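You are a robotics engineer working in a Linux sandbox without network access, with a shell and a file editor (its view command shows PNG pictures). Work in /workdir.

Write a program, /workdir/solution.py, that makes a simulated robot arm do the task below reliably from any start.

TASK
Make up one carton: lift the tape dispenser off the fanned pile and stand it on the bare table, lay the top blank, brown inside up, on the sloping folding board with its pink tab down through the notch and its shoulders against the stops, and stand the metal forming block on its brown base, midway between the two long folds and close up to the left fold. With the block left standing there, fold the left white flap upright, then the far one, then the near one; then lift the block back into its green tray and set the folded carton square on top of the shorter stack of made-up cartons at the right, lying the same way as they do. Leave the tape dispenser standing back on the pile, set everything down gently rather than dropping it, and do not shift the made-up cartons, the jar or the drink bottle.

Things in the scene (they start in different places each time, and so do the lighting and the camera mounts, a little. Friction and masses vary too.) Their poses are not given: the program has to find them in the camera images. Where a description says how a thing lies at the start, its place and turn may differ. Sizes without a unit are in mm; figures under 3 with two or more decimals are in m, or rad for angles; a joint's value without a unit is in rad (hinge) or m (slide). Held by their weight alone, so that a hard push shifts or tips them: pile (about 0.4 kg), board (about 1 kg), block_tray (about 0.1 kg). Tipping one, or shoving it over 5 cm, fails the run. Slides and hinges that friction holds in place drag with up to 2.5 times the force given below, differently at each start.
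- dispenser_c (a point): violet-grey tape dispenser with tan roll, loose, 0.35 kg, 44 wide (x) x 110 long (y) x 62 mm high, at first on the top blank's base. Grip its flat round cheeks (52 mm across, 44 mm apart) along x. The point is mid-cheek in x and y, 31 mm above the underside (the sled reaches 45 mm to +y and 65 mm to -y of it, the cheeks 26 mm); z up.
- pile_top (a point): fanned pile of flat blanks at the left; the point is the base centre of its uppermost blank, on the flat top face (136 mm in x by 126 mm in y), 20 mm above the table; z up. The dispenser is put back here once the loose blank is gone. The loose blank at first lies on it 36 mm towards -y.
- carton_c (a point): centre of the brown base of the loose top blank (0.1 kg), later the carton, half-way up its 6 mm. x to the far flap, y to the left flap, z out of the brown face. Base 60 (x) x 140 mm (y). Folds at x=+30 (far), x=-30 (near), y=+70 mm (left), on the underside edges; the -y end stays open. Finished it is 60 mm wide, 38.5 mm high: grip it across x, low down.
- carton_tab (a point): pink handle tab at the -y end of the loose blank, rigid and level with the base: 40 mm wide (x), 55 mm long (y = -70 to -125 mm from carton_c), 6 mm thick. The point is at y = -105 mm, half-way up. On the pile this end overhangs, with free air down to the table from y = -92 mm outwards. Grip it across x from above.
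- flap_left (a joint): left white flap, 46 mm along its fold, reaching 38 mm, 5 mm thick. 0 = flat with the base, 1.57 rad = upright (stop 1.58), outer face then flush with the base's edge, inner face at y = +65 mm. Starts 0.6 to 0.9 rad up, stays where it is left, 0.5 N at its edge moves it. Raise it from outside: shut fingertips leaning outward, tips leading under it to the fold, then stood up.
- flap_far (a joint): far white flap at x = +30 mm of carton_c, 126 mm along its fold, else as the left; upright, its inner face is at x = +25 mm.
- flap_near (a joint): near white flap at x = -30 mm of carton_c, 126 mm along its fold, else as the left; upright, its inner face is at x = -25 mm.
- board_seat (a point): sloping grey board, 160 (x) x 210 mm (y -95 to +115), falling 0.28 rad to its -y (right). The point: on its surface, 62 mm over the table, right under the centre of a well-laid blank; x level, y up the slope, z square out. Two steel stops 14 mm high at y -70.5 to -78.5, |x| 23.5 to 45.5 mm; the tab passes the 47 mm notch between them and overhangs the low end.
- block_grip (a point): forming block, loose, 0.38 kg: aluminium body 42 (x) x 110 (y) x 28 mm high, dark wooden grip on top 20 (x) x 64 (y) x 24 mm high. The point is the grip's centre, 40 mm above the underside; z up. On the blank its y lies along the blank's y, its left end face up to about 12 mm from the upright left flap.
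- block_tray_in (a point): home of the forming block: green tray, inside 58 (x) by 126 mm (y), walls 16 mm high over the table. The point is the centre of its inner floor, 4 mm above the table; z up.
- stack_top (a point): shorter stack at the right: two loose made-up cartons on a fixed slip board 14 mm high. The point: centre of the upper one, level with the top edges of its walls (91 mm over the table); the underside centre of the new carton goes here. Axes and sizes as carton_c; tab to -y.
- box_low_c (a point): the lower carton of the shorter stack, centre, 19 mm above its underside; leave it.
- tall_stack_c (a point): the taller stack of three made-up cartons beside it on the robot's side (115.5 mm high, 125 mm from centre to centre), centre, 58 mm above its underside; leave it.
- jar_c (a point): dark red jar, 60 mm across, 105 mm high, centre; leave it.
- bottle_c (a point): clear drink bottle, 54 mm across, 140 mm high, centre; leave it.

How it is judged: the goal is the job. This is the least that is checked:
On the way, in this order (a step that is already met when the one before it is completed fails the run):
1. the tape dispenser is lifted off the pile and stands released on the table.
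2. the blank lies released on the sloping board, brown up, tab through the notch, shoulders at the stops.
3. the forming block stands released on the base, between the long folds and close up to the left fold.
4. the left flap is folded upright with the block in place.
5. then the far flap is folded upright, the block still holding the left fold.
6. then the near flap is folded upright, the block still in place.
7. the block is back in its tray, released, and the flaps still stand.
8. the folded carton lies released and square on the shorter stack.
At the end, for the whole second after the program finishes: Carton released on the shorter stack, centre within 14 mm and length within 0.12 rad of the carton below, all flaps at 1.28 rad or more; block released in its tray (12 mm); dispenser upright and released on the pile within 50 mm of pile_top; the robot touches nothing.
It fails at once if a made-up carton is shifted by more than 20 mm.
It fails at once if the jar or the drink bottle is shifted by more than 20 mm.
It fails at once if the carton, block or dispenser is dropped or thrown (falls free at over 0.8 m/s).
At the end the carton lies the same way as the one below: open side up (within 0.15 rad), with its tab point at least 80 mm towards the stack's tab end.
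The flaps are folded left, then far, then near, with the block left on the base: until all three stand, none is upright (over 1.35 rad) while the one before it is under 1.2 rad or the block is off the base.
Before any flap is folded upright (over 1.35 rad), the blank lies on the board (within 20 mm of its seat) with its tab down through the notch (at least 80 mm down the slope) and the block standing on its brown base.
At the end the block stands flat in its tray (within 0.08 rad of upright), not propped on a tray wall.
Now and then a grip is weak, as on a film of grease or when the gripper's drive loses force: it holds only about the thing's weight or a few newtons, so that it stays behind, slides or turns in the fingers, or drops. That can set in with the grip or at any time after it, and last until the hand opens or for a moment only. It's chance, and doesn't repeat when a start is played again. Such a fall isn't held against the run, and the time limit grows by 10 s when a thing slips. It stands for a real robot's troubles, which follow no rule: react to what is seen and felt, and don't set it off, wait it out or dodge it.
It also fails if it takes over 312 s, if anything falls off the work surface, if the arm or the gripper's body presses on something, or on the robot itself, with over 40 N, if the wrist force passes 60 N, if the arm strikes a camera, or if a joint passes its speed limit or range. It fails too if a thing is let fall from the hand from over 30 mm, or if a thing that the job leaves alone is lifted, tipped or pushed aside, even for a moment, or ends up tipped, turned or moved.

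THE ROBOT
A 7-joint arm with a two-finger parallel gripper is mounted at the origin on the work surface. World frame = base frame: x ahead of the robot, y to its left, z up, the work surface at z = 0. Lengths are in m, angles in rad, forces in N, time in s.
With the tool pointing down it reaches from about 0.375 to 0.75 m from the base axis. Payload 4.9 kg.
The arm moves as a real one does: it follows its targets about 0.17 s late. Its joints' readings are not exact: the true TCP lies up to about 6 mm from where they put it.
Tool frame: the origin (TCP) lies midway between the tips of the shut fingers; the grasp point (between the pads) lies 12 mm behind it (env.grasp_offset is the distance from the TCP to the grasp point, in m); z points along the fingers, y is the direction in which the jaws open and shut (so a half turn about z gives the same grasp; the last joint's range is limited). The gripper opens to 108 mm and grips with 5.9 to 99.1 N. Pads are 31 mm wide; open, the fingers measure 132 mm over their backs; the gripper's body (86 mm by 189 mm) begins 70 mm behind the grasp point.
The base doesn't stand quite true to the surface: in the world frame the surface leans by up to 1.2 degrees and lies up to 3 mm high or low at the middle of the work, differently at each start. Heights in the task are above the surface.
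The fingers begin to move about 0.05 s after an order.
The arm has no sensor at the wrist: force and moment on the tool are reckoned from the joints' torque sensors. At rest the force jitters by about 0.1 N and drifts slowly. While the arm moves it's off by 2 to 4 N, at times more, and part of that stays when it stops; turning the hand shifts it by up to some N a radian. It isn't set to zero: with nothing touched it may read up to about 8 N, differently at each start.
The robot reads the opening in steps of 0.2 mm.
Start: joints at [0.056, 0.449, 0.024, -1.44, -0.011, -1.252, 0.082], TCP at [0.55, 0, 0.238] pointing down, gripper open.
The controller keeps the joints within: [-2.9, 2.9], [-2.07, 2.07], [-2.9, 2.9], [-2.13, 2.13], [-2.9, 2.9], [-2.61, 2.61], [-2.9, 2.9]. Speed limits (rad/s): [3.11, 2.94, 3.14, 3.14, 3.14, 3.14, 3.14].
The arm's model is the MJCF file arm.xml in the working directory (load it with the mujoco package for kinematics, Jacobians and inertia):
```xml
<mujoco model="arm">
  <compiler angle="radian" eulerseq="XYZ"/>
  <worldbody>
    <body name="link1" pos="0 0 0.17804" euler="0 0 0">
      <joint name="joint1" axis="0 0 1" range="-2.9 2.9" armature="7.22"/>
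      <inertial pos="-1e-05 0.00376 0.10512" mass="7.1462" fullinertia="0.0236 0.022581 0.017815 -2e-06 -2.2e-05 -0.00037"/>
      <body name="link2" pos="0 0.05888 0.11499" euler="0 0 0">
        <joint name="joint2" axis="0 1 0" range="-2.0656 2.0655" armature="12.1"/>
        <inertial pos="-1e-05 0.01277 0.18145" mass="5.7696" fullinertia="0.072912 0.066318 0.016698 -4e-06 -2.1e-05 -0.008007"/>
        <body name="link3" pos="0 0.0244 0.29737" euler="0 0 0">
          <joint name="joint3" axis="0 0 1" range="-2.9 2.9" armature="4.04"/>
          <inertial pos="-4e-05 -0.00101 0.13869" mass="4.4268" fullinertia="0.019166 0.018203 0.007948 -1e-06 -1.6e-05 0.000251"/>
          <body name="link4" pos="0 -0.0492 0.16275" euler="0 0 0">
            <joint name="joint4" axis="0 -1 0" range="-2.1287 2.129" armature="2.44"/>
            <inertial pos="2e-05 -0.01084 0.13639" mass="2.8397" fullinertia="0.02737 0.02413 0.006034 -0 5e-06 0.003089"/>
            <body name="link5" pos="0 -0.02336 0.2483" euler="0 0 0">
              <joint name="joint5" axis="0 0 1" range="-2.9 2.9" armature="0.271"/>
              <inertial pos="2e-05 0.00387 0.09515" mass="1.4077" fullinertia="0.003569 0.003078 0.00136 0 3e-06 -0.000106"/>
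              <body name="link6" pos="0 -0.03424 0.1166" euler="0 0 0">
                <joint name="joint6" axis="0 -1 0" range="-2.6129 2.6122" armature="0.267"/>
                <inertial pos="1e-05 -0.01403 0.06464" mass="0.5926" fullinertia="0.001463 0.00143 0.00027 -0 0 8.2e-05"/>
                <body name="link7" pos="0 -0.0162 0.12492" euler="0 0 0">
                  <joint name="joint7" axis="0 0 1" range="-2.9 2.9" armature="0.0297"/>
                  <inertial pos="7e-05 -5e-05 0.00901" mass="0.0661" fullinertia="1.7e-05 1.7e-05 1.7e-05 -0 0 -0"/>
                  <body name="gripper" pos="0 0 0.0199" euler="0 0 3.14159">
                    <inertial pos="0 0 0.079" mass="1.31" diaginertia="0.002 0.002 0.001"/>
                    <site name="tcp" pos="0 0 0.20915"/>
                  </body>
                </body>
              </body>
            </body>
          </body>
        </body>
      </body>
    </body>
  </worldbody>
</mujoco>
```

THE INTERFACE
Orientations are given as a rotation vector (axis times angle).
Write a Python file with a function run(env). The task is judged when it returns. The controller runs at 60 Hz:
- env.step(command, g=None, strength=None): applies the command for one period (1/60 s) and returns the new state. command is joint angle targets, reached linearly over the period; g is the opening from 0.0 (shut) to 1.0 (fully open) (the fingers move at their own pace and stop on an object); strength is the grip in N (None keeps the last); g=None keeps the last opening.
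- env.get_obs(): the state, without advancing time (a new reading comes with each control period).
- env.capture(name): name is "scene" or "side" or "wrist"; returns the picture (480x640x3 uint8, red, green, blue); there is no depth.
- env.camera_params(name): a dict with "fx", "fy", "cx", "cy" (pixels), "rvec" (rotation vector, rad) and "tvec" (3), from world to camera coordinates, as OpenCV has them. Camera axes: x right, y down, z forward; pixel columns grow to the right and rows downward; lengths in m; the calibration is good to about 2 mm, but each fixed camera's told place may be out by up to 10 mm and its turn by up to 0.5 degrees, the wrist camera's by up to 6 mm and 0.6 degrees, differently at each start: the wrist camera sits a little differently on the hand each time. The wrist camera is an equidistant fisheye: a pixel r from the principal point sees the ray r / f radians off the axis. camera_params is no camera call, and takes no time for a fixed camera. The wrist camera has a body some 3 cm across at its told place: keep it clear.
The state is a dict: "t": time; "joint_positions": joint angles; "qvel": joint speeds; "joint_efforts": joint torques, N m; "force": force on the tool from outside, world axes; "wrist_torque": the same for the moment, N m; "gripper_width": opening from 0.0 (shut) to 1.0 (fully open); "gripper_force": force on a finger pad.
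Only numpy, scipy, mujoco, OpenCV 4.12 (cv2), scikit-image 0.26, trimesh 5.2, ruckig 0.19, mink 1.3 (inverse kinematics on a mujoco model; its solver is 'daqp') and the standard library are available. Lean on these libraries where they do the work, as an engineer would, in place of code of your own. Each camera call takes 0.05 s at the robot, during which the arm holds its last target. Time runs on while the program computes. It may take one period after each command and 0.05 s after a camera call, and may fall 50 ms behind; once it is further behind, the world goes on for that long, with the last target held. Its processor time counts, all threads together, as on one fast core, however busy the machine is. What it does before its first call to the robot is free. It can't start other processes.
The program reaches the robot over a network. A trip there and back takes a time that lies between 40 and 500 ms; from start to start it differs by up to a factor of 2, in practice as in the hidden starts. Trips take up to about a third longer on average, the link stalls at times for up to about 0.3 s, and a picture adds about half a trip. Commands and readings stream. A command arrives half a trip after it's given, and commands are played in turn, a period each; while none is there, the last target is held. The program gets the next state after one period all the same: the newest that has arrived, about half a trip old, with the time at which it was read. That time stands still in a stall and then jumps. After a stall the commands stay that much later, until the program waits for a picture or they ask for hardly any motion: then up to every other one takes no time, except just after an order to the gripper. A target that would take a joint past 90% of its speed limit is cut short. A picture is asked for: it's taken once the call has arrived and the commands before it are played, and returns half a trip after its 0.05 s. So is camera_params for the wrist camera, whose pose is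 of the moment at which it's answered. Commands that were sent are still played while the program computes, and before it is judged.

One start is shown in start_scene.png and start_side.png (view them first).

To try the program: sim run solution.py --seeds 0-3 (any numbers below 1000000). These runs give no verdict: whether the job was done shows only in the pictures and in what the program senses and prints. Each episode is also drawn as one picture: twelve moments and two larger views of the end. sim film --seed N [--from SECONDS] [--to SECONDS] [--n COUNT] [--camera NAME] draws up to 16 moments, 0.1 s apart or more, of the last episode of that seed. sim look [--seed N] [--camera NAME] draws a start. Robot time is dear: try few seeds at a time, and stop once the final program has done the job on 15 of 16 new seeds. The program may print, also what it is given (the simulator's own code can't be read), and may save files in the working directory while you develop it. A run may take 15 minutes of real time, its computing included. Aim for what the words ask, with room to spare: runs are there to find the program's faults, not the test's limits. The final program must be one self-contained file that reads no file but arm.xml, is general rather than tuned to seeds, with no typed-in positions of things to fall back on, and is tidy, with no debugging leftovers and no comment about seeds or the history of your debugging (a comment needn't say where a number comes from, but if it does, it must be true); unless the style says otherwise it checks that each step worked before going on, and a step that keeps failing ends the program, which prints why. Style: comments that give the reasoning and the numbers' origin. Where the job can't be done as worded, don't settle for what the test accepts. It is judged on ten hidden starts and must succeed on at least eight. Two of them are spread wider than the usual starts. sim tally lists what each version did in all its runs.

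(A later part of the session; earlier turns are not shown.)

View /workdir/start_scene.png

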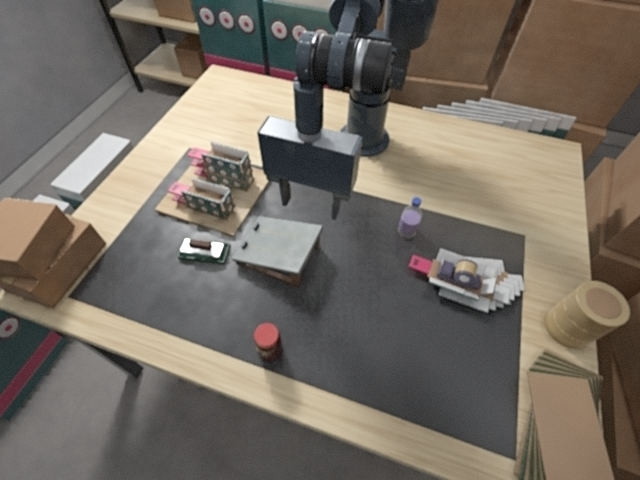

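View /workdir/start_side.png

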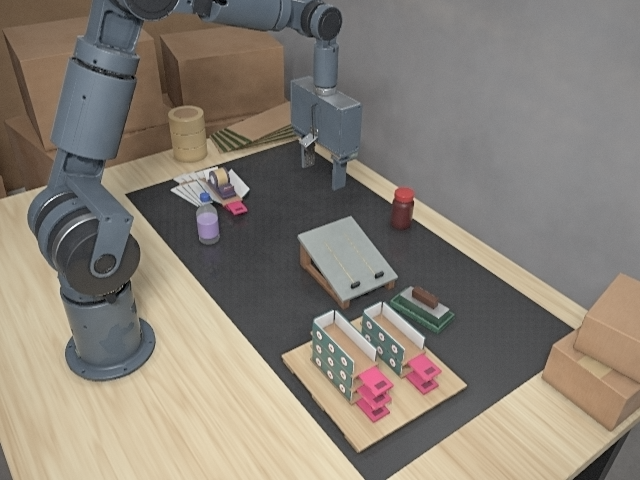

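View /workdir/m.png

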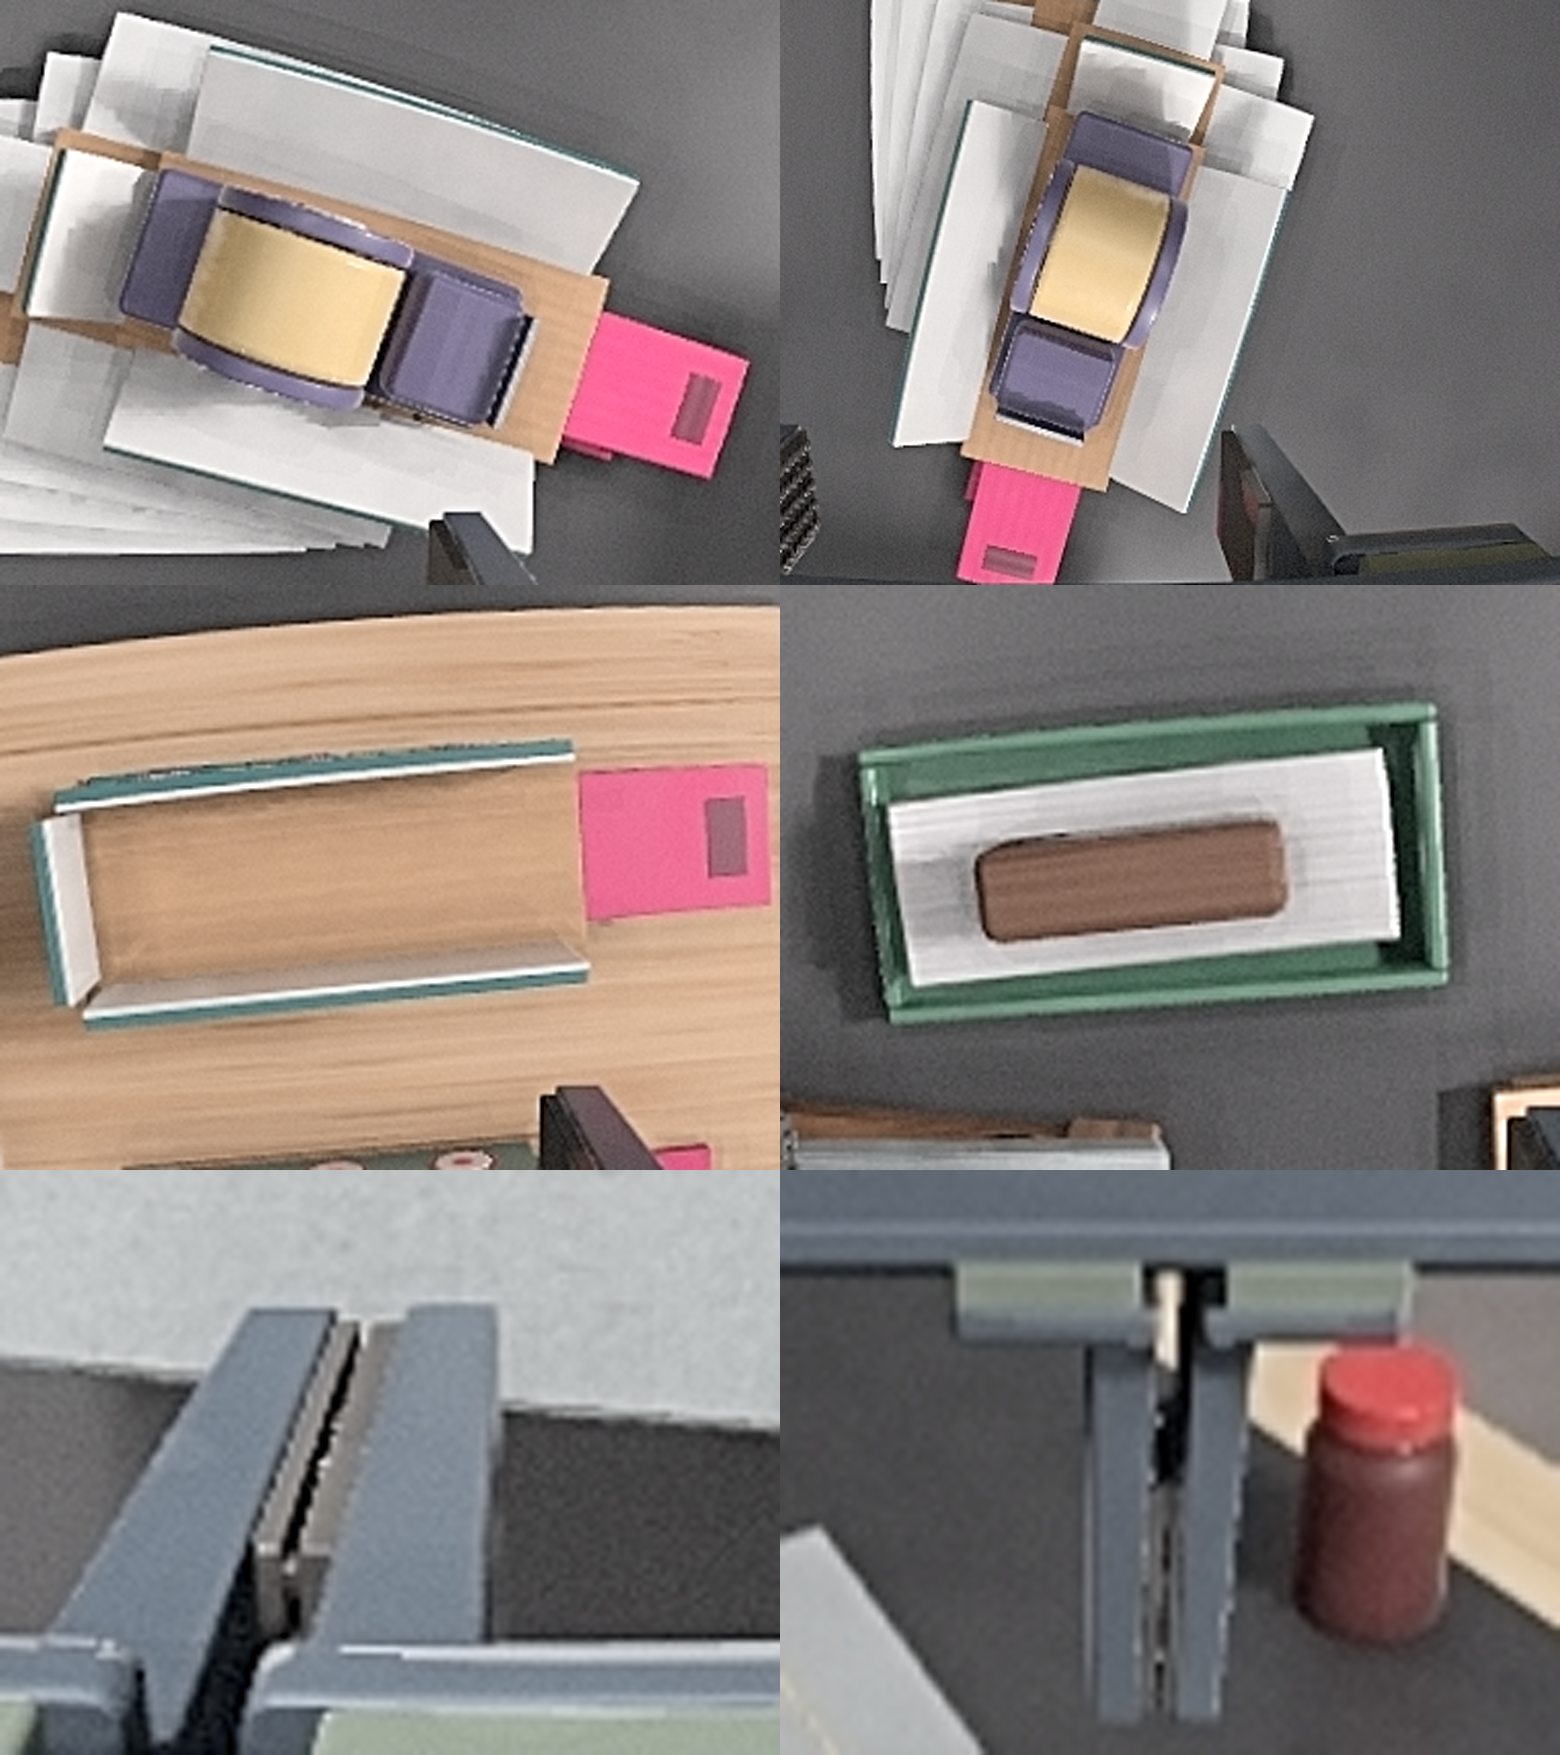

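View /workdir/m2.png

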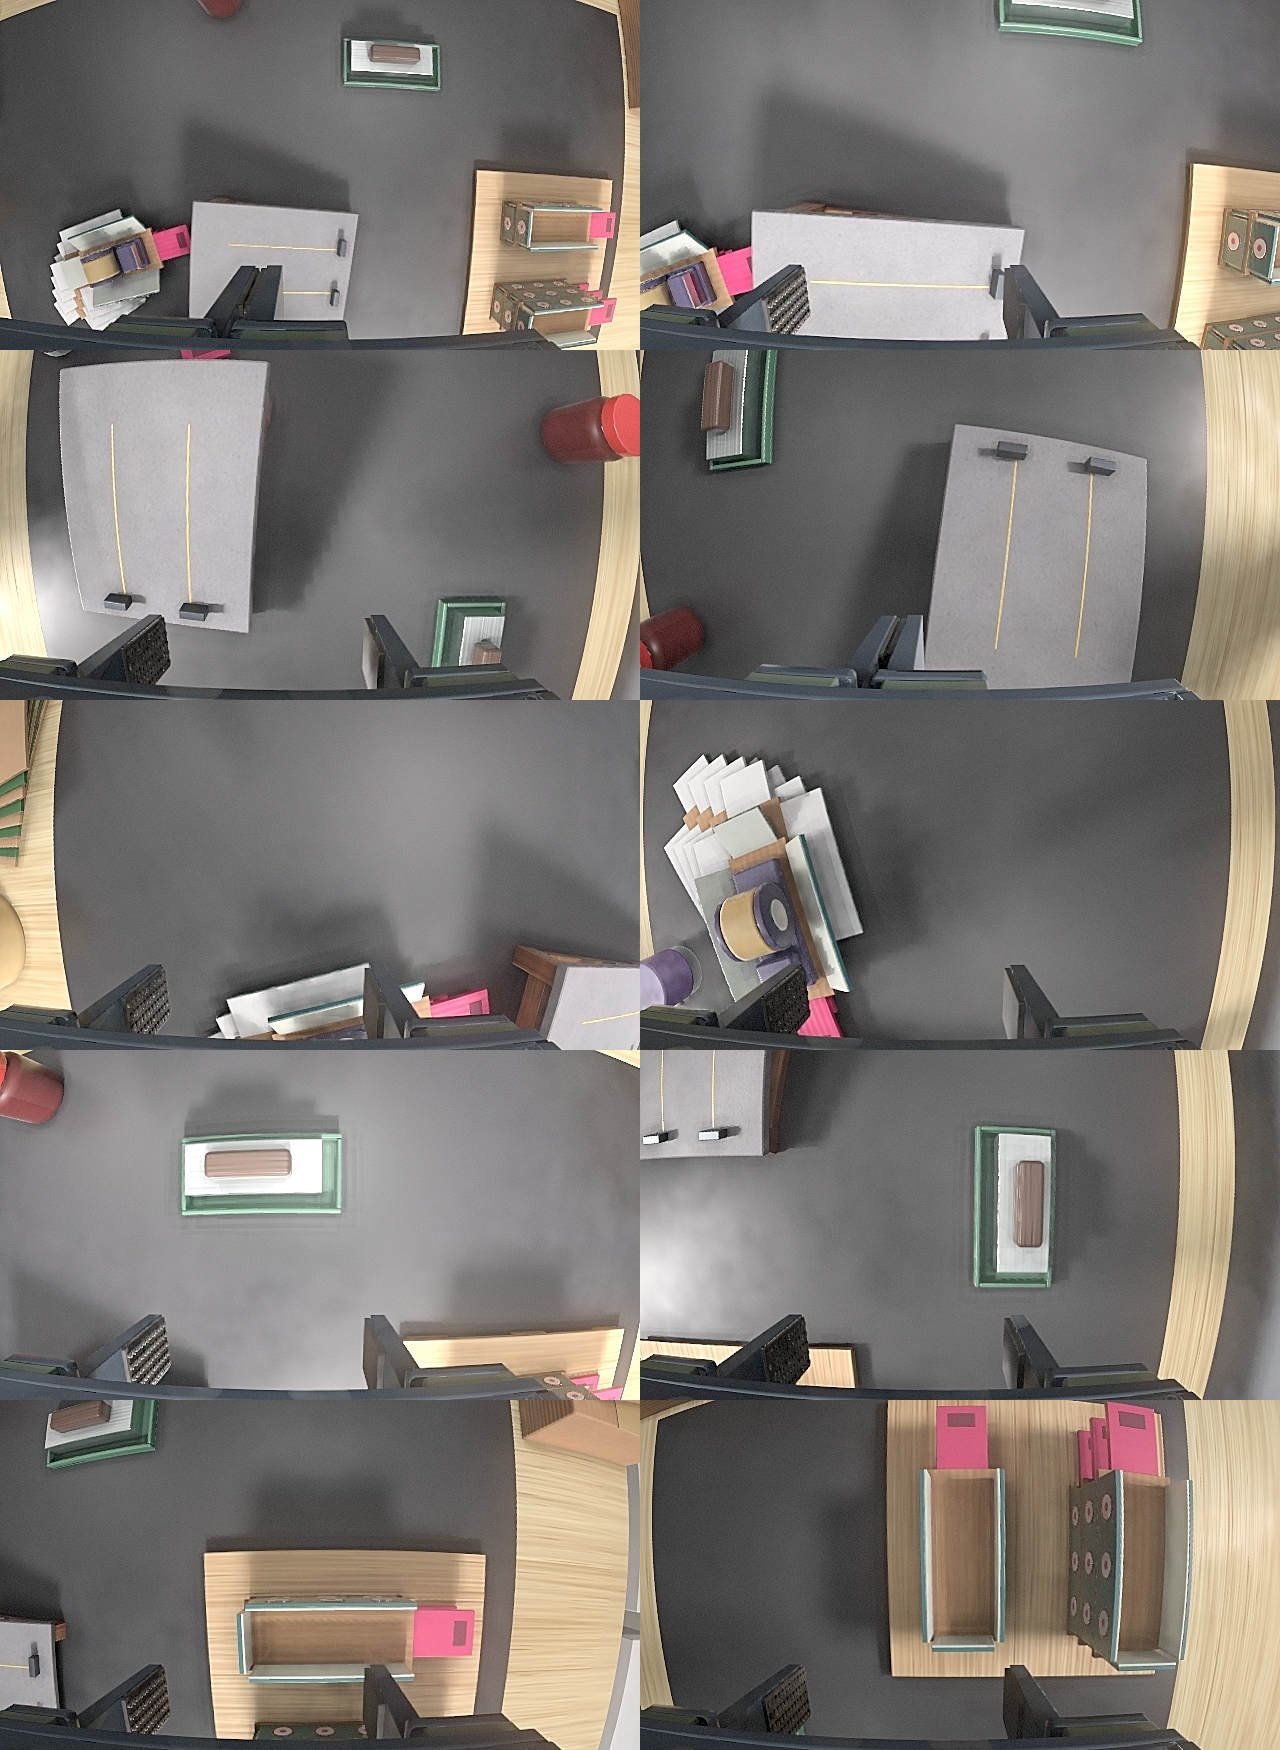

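```bash
cd /workdir; cat > dev/a_geom.py <<'E'
import itertools
from dataclasses import dataclass, field

import cv2
import mink
import mujoco
import numpy as np
import ruckig
from scipy.interpolate import CubicSpline
from scipy.ndimage import gaussian_filter1d
from scipy.optimize import least_squares
from scipy.spatial.transform import Rotation

MM = 1e-3
PERIOD = 1 / 60


class Failure(Exception):
    """A step cannot be done; the message says why."""


# ------------------------------------------------------------------ geometry
# Poses are 4x4 matrices in m. Shapes and offsets are written in mm, as in the task.

def shift(x=0.0, y=0.0, z=0.0):
    """Translation, given in mm."""
    pose = np.eye(4)
    pose[:3, 3] = x * MM, y * MM, z * MM
    return pose


def turn(x=0.0, y=0.0, z=0.0):
    """Rotation, given as a rotation vector."""
    pose = np.eye(4)
    pose[:3, :3] = cv2.Rodrigues(np.array([x, y, z], float))[0]
    return pose


def nudge(six):
    """Pose from a translation (mm) and a rotation vector."""
    return shift(*six[:3]) @ turn(*six[3:])


inv = np.linalg.inv


def offset(frame, pose):
    """Translation (mm) and rotation vector of a pose as seen from a frame."""
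    seen = inv(frame) @ pose
    return np.r_[seen[:3, 3] / MM, Rotation.from_matrix(seen[:3, :3]).as_rotvec()]


def apply(pose, points):
    return points @ pose[:3, :3].T + pose[:3, 3]


def heading(pose):
    return np.arctan2(pose[1, 0], pose[0, 0])


def tilt(pose):
    """Angle between a pose's z axis and the vertical."""
    return np.arccos(np.clip(pose[2, 2], -1, 1))


def blend(start, end, share):
    """The pose a share of the way from one pose to another."""
    return start @ nudge(share * offset(start, end))


def box(x, y, z):
    """Lower and upper corner (m) of a box, from three ranges in mm."""
    return np.sort(np.array([x, y, z], float).T, axis=0) * MM


def box_distance(points, corners):
    """Signed distance of points from a box: negative inside."""
    beyond = np.maximum(corners[0] - points, points - corners[1])
    return np.linalg.norm(np.maximum(beyond, 0), axis=1) + np.minimum(beyond.max(axis=1), 0)


def box_hides(eye, points, corners):
    """Which points a box hides from an eye. It is shrunk so as not to hide its own edges."""
    cuts = (corners + [[0.6 * MM], [-0.6 * MM]] - eye)[:, None] / (points - eye + 1e-12)
    enter, leave = cuts.min(axis=0).max(axis=1), cuts.max(axis=0).min(axis=1)
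    return (enter < leave) & (enter < 1) & (leave > 0)


# -------------------------------------------------------------------- shapes
# Sizes are the task's, unless marked as measured: those were read from wrist pictures.

OPENING = 108                   # mm between the pads, fully open
FINGER = (132 - 108) / 2        # thickness of a finger
PAD = 31 / 2                    # half the width of a finger
FLAP_REACH = 38
SEAT = shift(z=62) @ turn(x=0.28)   # board_seat, from the table under it
# Hinge frames on the blank's underside: x out of the carton, y along the fold.
HINGES = {"left": shift(y=70) @ turn(z=np.pi / 2),
          "far": shift(x=30),
          "near": shift(x=-30) @ turn(z=np.pi)}
FLAP_HALF_LENGTH = {"left": 23, "far": 63, "near": 63}
PRINT_LAYER = 3.0               # measured: teal outer part of a flap's white rim

# Weights on red, green and blue. Differences of channels ignore the grey mat and its glare.
BRIGHT, DARK = (0.3, 0.4, 0.3), (-0.3, -0.4, -0.3)
PINK, GREEN = (1, -1, 0), (-1, 1, 0)
TAN, VIOLET = (0, 1, -1), (0, -1, 1)

# One sample of an outline. `colour` falls across it towards `out`, or peaks on it if it is
# a `line`. Where the face below has the same colour, `depth` gives that face's height.
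EDGE = np.dtype([("point", float, 3), ("along", float, 3), ("out", float, 3),
                 ("colour", float, 3), ("depth", float), ("line", bool)])


def edge(start, end, z, colour, depth=0.0, line=False, step=4.0):
    """Samples along a level edge, with the colour on its left as seen from above."""
    start, end = np.array([*start, z], float), np.array([*end, z], float)
    length = np.linalg.norm(end - start)
    along = (end - start) / length
    stations = np.linspace(2, length - 2, max(2, int(length / step)))
    samples = np.zeros(len(stations), EDGE)
    samples["point"] = (start + stations[:, None] * along) * MM
    samples["along"], samples["out"] = along, np.cross(along, (0, 0, 1))
    samples["colour"], samples["depth"], samples["line"] = colour, depth * MM, line
    return samples


def sides(half_width, y, z, colour, **options):
    """The two edges at x = +-half_width."""
    return np.r_[edge((half_width, y[0]), (half_width, y[1]), z, colour, **options),
                 edge((-half_width, y[1]), (-half_width, y[0]), z, colour, **options)]


def end(half_width, y, z, colour, **options):
    """An edge across x, with the colour on the side of the origin."""
    x = np.sign(y) * half_width
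    return edge((x, y), (-x, y), z, colour, **options)


def rectangle(half_width, y, z, colour, **options):
    return np.r_[sides(half_width, y, z, colour, **options),
                 end(half_width, y[0], z, colour, **options),
                 end(half_width, y[1], z, colour, **options)]


def moved(pose, samples):
    samples = samples.copy()
    samples["point"] = apply(pose, samples["point"])
    for direction in ("along", "out"):
        samples[direction] = samples[direction] @ pose[:3, :3].T
    return samples


def flap_rim(name, angle):
    """The white-to-teal boundary along a flap's free edge."""
    half = FLAP_HALF_LENGTH[name]
    upright = edge((-PRINT_LAYER, -half), (-PRINT_LAYER, half), FLAP_REACH, BRIGHT)
    return moved(HINGES[name] @ turn(y=np.pi / 2 - angle), upright)


def hand_boxes(opening):
    """Fingers, their carriages (measured) and the gripper's body, in the tool frame."""
    boxes = [box((-43, 43), (-94.5, 94.5), (-200, -82))]
    for side in (-1, 1):
        pad = side * opening / 2
        boxes.append(box((-PAD, PAD), (pad, pad + side * FINGER), (-82, 0)))
        boxes.append(box((-26, 26), (pad, pad + side * 42), (-82, -67)))
    return boxes


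@dataclass(eq=False)
class Thing:
    """A rigid shape, with its origin on its underside, and what is known of its pose."""
    name: str
    edges: np.ndarray           # outlines for the camera to fit
    boxes: list                 # solid parts, which hide things and must not be hit
    paint: str                  # a colour by which to search for it ...
    spot: tuple                 # ... and a point (mm) that has this colour
    pose: np.ndarray = None
    views: list = field(default_factory=list)


def make_board():
    # The two yellow guide lines are measured.
    edges = np.r_[rectangle(80, (-95, 115), 0, BRIGHT, step=10),
                  sides(31.5, (-62, 66), 0, TAN, line=True)]
    # The slope is held as a staircase that stays just under its surface.
    steps = [box((-80, 80), (y, 110), (0, 61 + y * np.tan(0.28))) for y in range(-90, 110, 20)]
    return Thing("board", moved(SEAT, edges), steps, "yellow", (31.5, 0, 62))


def make_tray():
    # The walls' thickness of 4 mm is measured.
    return Thing("tray", rectangle(33, (-67, 67), 16, GREEN, depth=16),
                 [box((-33, 33), (-67, 67), (0, 16))], "green", (30, 0, 16))


def make_block():
    edges = np.r_[rectangle(21, (-55, 55), 28, BRIGHT),
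                  rectangle(10, (-32, 32), 50, PINK, depth=22, step=6)]
    boxes = [box((-21, 21), (-55, 55), (0, 28)), box((-10, 10), (-32, 32), (28, 52))]
    return Thing("block", edges, boxes, "wood", (0, 0, 52))


def make_dispenser():
    # Measured: the roll's width and radius, and the heights of its axle, the sled and the cutter.
    roll = [moved(shift(z=36) @ turn(x=angle), sides(16, (-4, 4), 26, TAN))
            for angle in np.linspace(-0.8, 0.8, 6)]
    edges = np.concatenate(roll + [end(15, 26, 36, TAN), end(15, -26, 36, TAN),
                                   sides(22, (-20, 20), 58, VIOLET, depth=58),
                                   sides(22, (26, 43), 14, VIOLET, depth=14),
                                   sides(22, (-62, -28), 14, VIOLET, depth=14),
                                   end(20, 45, 14, VIOLET, depth=14)])
    boxes = [box((-22, 22), (-65, 45), (0, 14)), box((-22, 22), (-18, 18), (0, 52)),
             box((-17, 17), (-62, -34), (0, 42))]
    return Thing("dispenser", edges, boxes, "violet", (0, -47, 42))


def tab_edges():
    # Next to the base, tabs lying underneath blur the outline, so the sides stop short.
    return np.r_[sides(20, (-125, -90), 6, PINK, depth=6, step=3),
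                 end(20, -125, 6, PINK, depth=6, step=3), end(20, -70, 6, TAN, step=3)]


BLANK_BOXES = [box((-30, 30), (-70, 70), (0, 6)), box((-20, 20), (-125, -70), (0, 6))]


def make_blank():
    edges = np.r_[tab_edges(), sides(29.5, (-62, 62), 6, TAN), end(22, 69.5, 6, TAN)]
    return Thing("blank", edges, BLANK_BOXES, "pink", (0, -90, 6))


def make_stack():
    """The upper carton of the shorter stack."""
    edges = np.concatenate([tab_edges()] + [flap_rim(name, np.pi / 2) for name in HINGES])
    return Thing("shorter stack", edges, BLANK_BOXES, "pink", (0, -90, 6))


E
cat > dev/b_vision.py <<'E'
# -------------------------------------------------------------------- vision

class Rig:
    """Kinematics of arm and wrist camera over the table, with their calibrated errors.

    All poses are in a frame that lies true on the table, so the base is what leans.
    """
    # Expected size of each error, about half the bound that the task gives: joint readings
    # (rad), camera mount (mm, rad), base height (mm) and base lean (rad).
    SPREAD = np.r_[[0.003] * 7, [3.0] * 3, [0.006] * 3, 3.0, 0.012, 0.012]

    def __init__(self, joints, told):
        self.model = mujoco.MjModel.from_xml_path("arm.xml")
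        self.data = mujoco.MjData(self.model)
        self.focal = np.array([told["fx"], told["fy"]])
        self.centre = np.array([told["cx"], told["cy"]])
        self.told_mount = np.eye(4)
        self.set_errors(np.zeros(len(self.SPREAD)))
        self.told_mount = inv(self.tool(joints)) @ camera_pose(told)
        self.set_errors(self.errors)

    def set_errors(self, errors):
        self.errors = errors
        self.joint_errors = errors[:7]
        self.mount = self.told_mount @ nudge(errors[7:13])
        # The height error is given for the middle of the work, about 550 mm ahead.
        self.base = shift(550, 0, errors[13]) @ turn(*errors[14:]) @ shift(x=-550)

    def tool(self, joints):
        self.data.qpos[:] = joints + self.joint_errors
        mujoco.mj_kinematics(self.model, self.data)
        pose = np.eye(4)
        pose[:3, :3], pose[:3, 3] = self.data.site_xmat[0].reshape(3, 3), self.data.site_xpos[0]
        return self.base @ pose

    def camera(self, view):
        return self.tool(view.joints) @ self.mount

    def pixels(self, points):
        """Equidistant fisheye projection of points given in the camera's frame."""
        radius = np.hypot(points[..., 0], points[..., 1]) + 1e-9
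        scale = np.arctan2(radius, points[..., 2]) / radius
        return points[..., :2] * scale[..., None] * self.focal + self.centre

    def rays(self, pixels):
        angles = (pixels - self.centre) / self.focal
        off_axis = np.linalg.norm(angles, axis=1, keepdims=True)
        return np.hstack([angles * np.sinc(off_axis / np.pi), np.cos(off_axis)])


def camera_pose(told):
    return inv(shift(*np.asarray(told["tvec"]) / MM) @ turn(*told["rvec"]))


def land(camera, rays, height):
    """Where rays from a camera meet a level plane."""
    rays = rays @ camera[:3, :3].T
    return camera[:3, 3] + rays * ((height - camera[2, 3]) / np.minimum(rays[:, 2:], -1e-3))


@dataclass(eq=False)
class View:
    """A wrist picture with the joint readings and the opening (mm) at which it was taken."""
    image: np.ndarray
    joints: np.ndarray
    opening: float

    def __post_init__(self):
        self.smooth = cv2.GaussianBlur(self.image.astype(np.float32), (0, 0), 0.8)


def paint_mask(image, paint):
    """Pixels of a colour. The limits are set wide around values read from pictures."""
    image = cv2.GaussianBlur(image, (0, 0), 0.8)
    if paint == "yellow":
        # The guide lines are too thin to keep their hue: take yellowish ridges on grey.
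        yellow = cv2.addWeighted(image[..., 1], 1, image[..., 2], -1, 128)
        ground = cv2.medianBlur(yellow, 15)
        grey = cv2.medianBlur(np.ptp(image, axis=2), 15) < 30
        return grey & (cv2.subtract(yellow, ground) > 7)
    # Hue in degrees, how far it may be off, and least saturation.
    hue, leeway, saturation = {"pink": (335, 14, 0.45), "green": (145, 30, 0.2),
                               "violet": (258, 30, 0.15), "wood": (14, 14, 0.2),
                               "red": (0, 12, 0.5), "blue": (226, 16, 0.45)}[paint]
    hsv = cv2.cvtColor(image.astype(np.float32) / 255, cv2.COLOR_RGB2HSV)
    return ((np.abs((hsv[..., 0] - hue + 180) % 360 - 180) < leeway)
            & (hsv[..., 1] > saturation) & (hsv[..., 2] > 0.12))


def search(rig, view, thing, support, allowed=None):
    """Best rough pose of a thing standing, at any turn, on the xy plane of `support`.

    The thing's painted spot is tried on every patch of that paint, and each pose is scored
    by the colour steps along the outline. `allowed` sifts the spot's places on the table.
    """
    camera = inv(support) @ rig.camera(view)
    spot = np.array(thing.spot) * MM
    pixels = np.argwhere(paint_mask(view.image, thing.paint))[:, ::-1]
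    places = land(camera, rig.rays(pixels), spot[2])
    places = places[np.linalg.norm(places - camera[:3, 3], axis=1) < 0.9]
    if allowed is not None:
        places = places[allowed(apply(support, places))]
    if not len(places):
        return None
    cell = 5 * MM
    places[:, :2] = np.round(places[:, :2] / cell) * cell
    places = places[np.unique(places[:, 0] + 1j * places[:, 1], return_index=True)[1]]
    angles = np.linspace(-np.pi, np.pi, 120, endpoint=False)
    to_camera = inv(camera)
    turns = to_camera[:3, :3] @ np.array([turn(z=angle)[:3, :3] for angle in angles])
    origins = apply(to_camera, places)
    place, angle = np.indices((len(places), len(angles))).reshape(2, -1)
    score = np.zeros(len(place))

    def colour_at(point, colour):
        pixel = rig.pixels(origins[place] + (turns @ (point - spot))[angle])
        column, row = np.clip(pixel + 0.5, 0, (639, 479)).astype(int).T
        return view.smooth[row, column] @ colour

    # A golden-ratio order spreads the samples around the outline, so that the worse
    # poses can be weeded out after every ten samples.
    order = np.argsort(np.arange(len(thing.edges)) * 0.618034 % 1)
    for count, sample in enumerate(thing.edges[order], 1):
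        point, out, colour = sample["point"], 3 * MM * sample["out"], sample["colour"]
        inside, outside = colour_at(point - out, colour), colour_at(point + out, colour)
        if sample["line"]:
            inside, outside = colour_at(point, colour), (inside + outside) / 2
        score += np.clip((inside - outside) / 20, -0.5, 1)
        if count % 10 == 0 and len(score) > 1000:
            keep = np.argpartition(-score, len(score) // 3)[:len(score) // 3]
            place, angle, score = place[keep], angle[keep], score[keep]
    best = np.argmax(score)
    return (support @ shift(*places[place[best]] / MM) @ turn(z=angles[angle[best]])
            @ shift(*-spot / MM))


def in_sight(rig, view, points, things):
    """Which points (table frame) are inside the picture and not hidden by hand or things."""
    camera = rig.camera(view)
    pixels = rig.pixels(apply(inv(camera), points))
    seen = np.all((pixels > 6) & (pixels < (633, 473)), axis=1)
    hand = [corners + [[-2.5 * MM], [2.5 * MM]] for corners in hand_boxes(view.opening)]
    for pose, boxes in [(rig.tool(view.joints), hand)] + [(t.pose, t.boxes) for t in things]:
        eye, local = apply(inv(pose), camera[:3, 3]), apply(inv(pose), points)
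        for corners in boxes:
            seen &= ~box_hides(eye, local, corners)
    return seen


@dataclass
class Match:
    """Outline points of a thing and the edges found for them in one view."""
    points: np.ndarray
    pixels: np.ndarray
    normals: np.ndarray
    sought: int

    def misfit(self, rig, to_camera):
        """Distance in pixels of each point from its edge."""
        gap = rig.pixels(apply(to_camera, self.points)) - self.pixels
        return np.sum(gap * self.normals, axis=1)


def match(rig, view, thing, reach, others):
    """Look for each outline sample's edge within `reach` pixels of where it should be."""
    to_camera = inv(rig.camera(view)) @ thing.pose
    edges = thing.edges.copy()
    side_shows = np.sum((inv(to_camera)[:3, 3] - edges["point"]) * edges["out"], axis=1) > 0
    edges["point"][:, 2] -= edges["depth"] * side_shows
    edges = edges[in_sight(rig, view, apply(thing.pose, edges["point"]), {thing, *others})]
    if not len(edges):
        return Match(np.zeros((0, 3)), np.zeros((0, 2)), np.zeros((0, 2)), 0)
    pixels, ahead, outside = (rig.pixels(apply(to_camera, edges["point"] + step))
                              for step in (0, MM * edges["along"], MM * edges["out"]))
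    along = (ahead - pixels) / np.linalg.norm(ahead - pixels, axis=1, keepdims=True)
    normals = along[:, ::-1] * (1, -1)
    normals *= np.sign(np.sum(normals * (outside - pixels), axis=1, keepdims=True))

    stations = np.arange(-reach - 4, reach + 4.1, 0.5)
    profile = 0
    for aside in (-1.5, 0, 1.5):
        grid = (pixels + aside * along)[:, None] + stations[:, None] * normals[:, None]
        strip = cv2.remap(view.smooth, grid.astype(np.float32), None, cv2.INTER_LINEAR,
                          borderMode=cv2.BORDER_REPLICATE)
        profile = profile + np.einsum("ijk,ik->ij", strip, edges["colour"]) / 3
    # Both responses are in grey levels a pixel.
    response = np.where(edges["line"][:, None], -8 * gaussian_filter1d(profile, 2.5, order=2),
                        -2 * gaussian_filter1d(profile, 1.5, order=1))
    nearness = np.where(np.abs(stations) <= reach, 1 - 0.5 * (stations / reach) ** 2, 0)
    peak = np.clip(np.argmax(response * nearness, axis=1), 1, len(stations) - 2)
    before, top, after = (response[np.arange(len(peak)), peak + k] for k in (-1, 0, 1))
    fraction = 0.5 * (before - after) / np.minimum(before - 2 * top + after, -1e-6)
    found = (top > 1.5) & (np.abs(fraction) < 3)
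    pixels = pixels + (stations[peak] + 0.5 * fraction)[:, None] * normals
    return Match(edges["point"][found], pixels[found], normals[found], len(edges))


# How far a fit may move a thing along and about its own axes (mm, rad).
RESTING = np.array([30, 30, 0.3, 0.002, 0.002, 0.5])
FREE = np.array([30, 30, 15, 0.3, 0.3, 0.5])


def fit(rig, things, others=(), freedom=RESTING, reaches=(8, 4, 2.5), calibrate=False):
    """Move things, and if asked the rig's errors, until the outlines lie on the pictures' edges.

    Returns for each thing the share of its visible outline that then has an edge under it.
    """
    pairs = [(thing, view) for thing in things for view in thing.views]
    starts = [thing.pose for thing in things]
    unknowns = np.zeros(6 * len(things))
    if calibrate:
        unknowns = np.r_[unknowns, rig.errors / rig.SPREAD]

    def misfits(unknowns):
        for index, thing in enumerate(things):
            thing.pose = starts[index] @ nudge(unknowns[6 * index:6 * index + 6] * freedom)
        if calibrate:
            rig.set_errors(unknowns[6 * len(things):] * rig.SPREAD)
        return [found.misfit(rig, inv(rig.camera(view)) @ thing.pose)
                for found, (thing, view) in zip(matches, pairs)]

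    def residuals(unknowns):
        # Cauchy loss for the edges, some of which are wrong; plain squares for the priors.
        misfit = np.concatenate(misfits(unknowns))
        return np.r_[np.sign(misfit) * softness * np.sqrt(np.log1p((misfit / softness) ** 2)),
                     unknowns]

    for reach in reaches:
        matches = [match(rig, view, thing, reach, [*things, *others]) for thing, view in pairs]
        softness = reach / 3
        unknowns = least_squares(residuals, unknowns, ftol=1e-3, max_nfev=10, x_scale=10.0).x
    hits, sought = dict.fromkeys(things, 0), dict.fromkeys(things, 0)
    for misfit, found, (thing, _) in zip(misfits(unknowns), matches, pairs):
        hits[thing] += np.sum(np.abs(misfit) < 1.5)
        sought[thing] += max(found.sought, len(thing.edges) / 4)
    return [hits[thing] / sought[thing] for thing in things]


E
cat > dev/util.py <<'E'
import numpy as np,cv2
def overlay(S,rig,view,things,z=3,crop=True,size=None):
    im=cv2.resize(view.image[...,::-1],None,fx=z,fy=z,interpolation=cv2.INTER_CUBIC);allp=[]
    for t in things:
        tc=S.inv(rig.camera(view))@t.pose
        P=rig.pixels(S.apply(tc,t.edges['point']));allp.append(P)
        m=S.match(rig,view,t,3,things);r=m.misfit(rig,tc)
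        for p in P: cv2.circle(im,tuple(((p+.5)*z).astype(int)),1,(255,0,0),-1)
        for p,e in zip(rig.pixels(S.apply(tc,m.points)),r): cv2.circle(im,tuple(((p+.5)*z).astype(int)),2,(0,255,0) if abs(e)<1.5 else (0,0,255),-1)
    if crop:
        P=np.vstack(allp)*z;c=(P.min(0)+P.max(0))/2;h=max(np.ptp(P,axis=0))/2+30
        im=cv2.getRectSubPix(im,(int(2*h),int(2*h)),tuple(map(float,c)))
    return cv2.resize(im,size or (520,520),interpolation=cv2.INTER_AREA)
def sheet(ims,n=3,name='m.png'):
    ims=list(ims)
    while len(ims)%n: ims.append(ims[0]*0)
    cv2.imwrite(name,np.vstack([np.hstack(ims[i:i+n]) for i in range(0,len(ims),n)]))
E
cat > dev/t1.py <<'E'
import sys,pickle,time;sys.path[:0]=['.','dev']
import lib as S;from lib import *;from util import *
np.set_printoptions(precision=3,suppress=True,linewidth=150)
for f in ['147702','176361']:
    D,L=pickle.load(open(f'd/p1_{f}.pkl','rb'))
    rig=Rig(D[2]['q'],D[2]['c']);V=[View(d['im'],d['q'],d['w']*108) for d in D[2:13]];print(rig.focal,rig.centre)
    T=[make_board(),make_tray(),make_block(),make_blank(),make_dispenser(),make_stack()]
    ims=[]
    for t,z in zip(T,[0,0,4,20,26,52.5]):
        t0=time.time();t.pose=search(rig,V[1],t,shift(z=z));t1=time.time();t.views=[V[1]];a=offset(np.eye(4),t.pose)
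        print(t.name,a,fit(rig,[t]),offset(np.eye(4),t.pose),t1-t0,time.time()-t1)
    for t in T:t.views=[v for v in V if in_sight(rig,v,apply(t.pose,t.edges['point']),T).mean()>.6 and (t.name=='board' or np.linalg.norm((rig.camera(v)-t.pose)[:2,3])<.22)] or [V[1]]
    t0=time.time();print(fit(rig,T[:1],reaches=(16,8,4),calibrate=True),time.time()-t0);print(rig.errors)
    for t in T[1:]:fit(rig,[t])
    t0=time.time();print(fit(rig,T,reaches=(8,4,2.5),calibrate=True),time.time()-t0);print(rig.errors)
    for t in T:
        print(t.name,offset(np.eye(4),t.pose),[(V.index(v),round(float(np.median(abs(match(rig,v,t,3,T).misfit(rig,inv(rig.camera(v))@t.pose)))),2)) for v in t.views])
        ims+=[overlay(S,rig,v,[t]) for v in t.views[-2:]]
    sheet(ims)
    pickle.dump((rig.errors,[t.pose for t in T]),open(f'd/fit_{f}.pkl','wb'))
E
cat dev/a_geom.py dev/b_vision.py > dev/lib.py; OMP_NUM_THREADS=1 python dev/t1.py
```

View /workdir/m.png

```text
[379.877 379.877] [316.283 238.882]
board [418.673  18.293   0.      0.      0.     -0.105] [np.float64(0.8695652173913043)] [420.727  20.349  -0.049   0.      0.     -0.129] 0.1483609676361084 0.013460397720336914
tray [ 694.836 -128.136    0.       0.       0.       3.037] [np.float64(0.9795918367346939)] [ 691.421 -127.091   -0.088    0.      -0.       3.139] 0.038247108459472656 0.012571334838867188
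block [ 695. -125.    4.    0.    0.    0.] [np.float64(0.81)] [ 695.01  -122.286    3.948    0.       0.      -0.001] 0.4802124500274658 0.019043445587158203
blank [421.706 271.933  20.      0.      0.      0.262] [np.float64(1.0)] [421.143 272.473  19.989  -0.      0.      0.259] 0.07747006416320801 0.01047372817993164
dispenser [422.836 275.399  26.      0.      0.      0.262] [np.float64(0.34782608695652173)] [420.872 274.948  26.     -0.     -0.      0.237] 0.033713579177856445 0.010975122451782227
shorter stack [ 480.29  -365.123   52.5      0.       0.       0.052] [np.float64(1.0)] [ 482.225 -366.684   52.598   -0.001    0.001    0.003] 0.10912251472473145 0.015253543853759766
[np.float64(0.8413461538461539)] 0.06074404716491699
[ 0.    -0.001 -0.     0.    -0.     0.001  0.     2.227 -2.266 -2.014  0.     0.005  0.001  1.416  0.005 -0.01 ]
[np.float64(0.8509615384615384), np.float64(0.9974489795918368), np.float64(0.855), np.float64(0.9710144927536232), np.float64(0.8450704225352113), np.float64(1.0)] 0.532512903213501
[-0.    -0.006  0.002  0.004 -0.     0.001 -0.001  1.755 -3.532 -1.31  -0.001  0.006 -0.001  0.528  0.006 -0.008]
board [427.414  17.018   0.095   0.      0.001  -0.115] [(3, 0.94), (4, 0.44)]
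tray [ 702.244 -131.144    0.18    -0.      -0.       3.14 ] [(0, 0.25), (1, 0.37), (7, 0.29), (8, 0.12)]
block [ 705.979 -127.369    3.106   -0.      -0.001   -0.   ] [(0, 0.18), (1, 0.34), (7, 0.32), (8, 0.29)]
blank [426.964 269.934  19.954  -0.      0.      0.266] [(1, 0.14)]
dispenser [425.166 277.01   25.824  -0.      0.002   0.258] [(6, 0.69)]
shorter stack [ 490.317 -371.56    52.092   -0.001    0.001    0.015] [(10, 0.14)]
[379.877 379.877] [316.283 238.882]
board [498.673 -46.707   0.      0.      0.     -0.105] [np.float64(1.0)] [496.602 -47.249  -0.232   0.001  -0.     -0.086] 0.21994233131408691 0.018396377563476562
tray [ 629.959 -138.43     0.      -0.      -0.      -3.089] [np.float64(0.9795918367346939)] [ 630.501 -139.171   -0.076   -0.       0.      -3.074] 0.07610249519348145 0.013535261154174805
block [ 630.    -140.       4.      -0.      -0.      -3.037] [np.float64(0.89)] [ 631.535 -138.223    3.886    0.       0.      -3.047] 0.7866270542144775 0.030885934829711914
blank [558.294 281.933  20.      0.      0.     -0.262] [np.float64(0.768595041322314)] [559.096 284.823  20.011  -0.     -0.     -0.272] 0.10244941711425781 0.012415885925292969
dispenser [564.524 299.7    26.      0.      0.     -0.314] [np.float64(0.9264705882352942)] [564.912 305.658  25.963   0.      0.001  -0.318] 0.03537869453430176 0.013200998306274414
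shorter stack [ 365.921 -386.108   52.5      0.       0.       0.157] [np.float64(0.5950413223140496)] [ 377.796 -383.036   52.499   -0.       0.       0.064] 0.06843900680541992 0.01211237907409668
[np.float64(0.8785046728971962)] 0.09638690948486328
[ 0.    -0.    -0.001  0.003 -0.001  0.002 -0.    -0.688 -2.328 -1.272  0.002  0.002 -0.     0.686 -0.001 -0.001]
[np.float64(0.7089783281733746), np.float64(0.9142857142857143), np.float64(0.9014084507042254), np.float64(0.3783783783783784), np.float64(0.19672131147540983), np.float64(0.36363636363636365)] 0.842597484588623
[-0.    -0.004  0.     0.006 -0.003  0.003  0.001 -2.682 -3.598  0.382  0.001  0.004  0.006 -1.161 -0.002 -0.003]
board [507.275 -48.082  -0.278   0.001  -0.001  -0.085] [(1, 0.52), (4, 1.33), (8, 0.31)]
tray [ 641.729 -141.79     0.468   -0.       0.002   -3.078] [(0, 0.38), (1, 0.21), (2, 0.47), (7, 0.15), (8, 0.15)]
block [ 642.661 -140.941    3.122   -0.       0.003   -3.05 ] [(0, 0.22), (1, 0.22), (2, 0.44), (7, 0.49), (8, 0.43)]
blank [556.787 284.627  20.095  -0.001   0.     -0.3  ] [(5, 0.28)]
dispenser [570.665 306.802  25.969   0.      0.001  -0.178] [(5, 1.65), (6, 1.32)]
shorter stack [ 380.968 -377.529   52.735    0.       0.001    0.101] [(10, 1.01)]
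```

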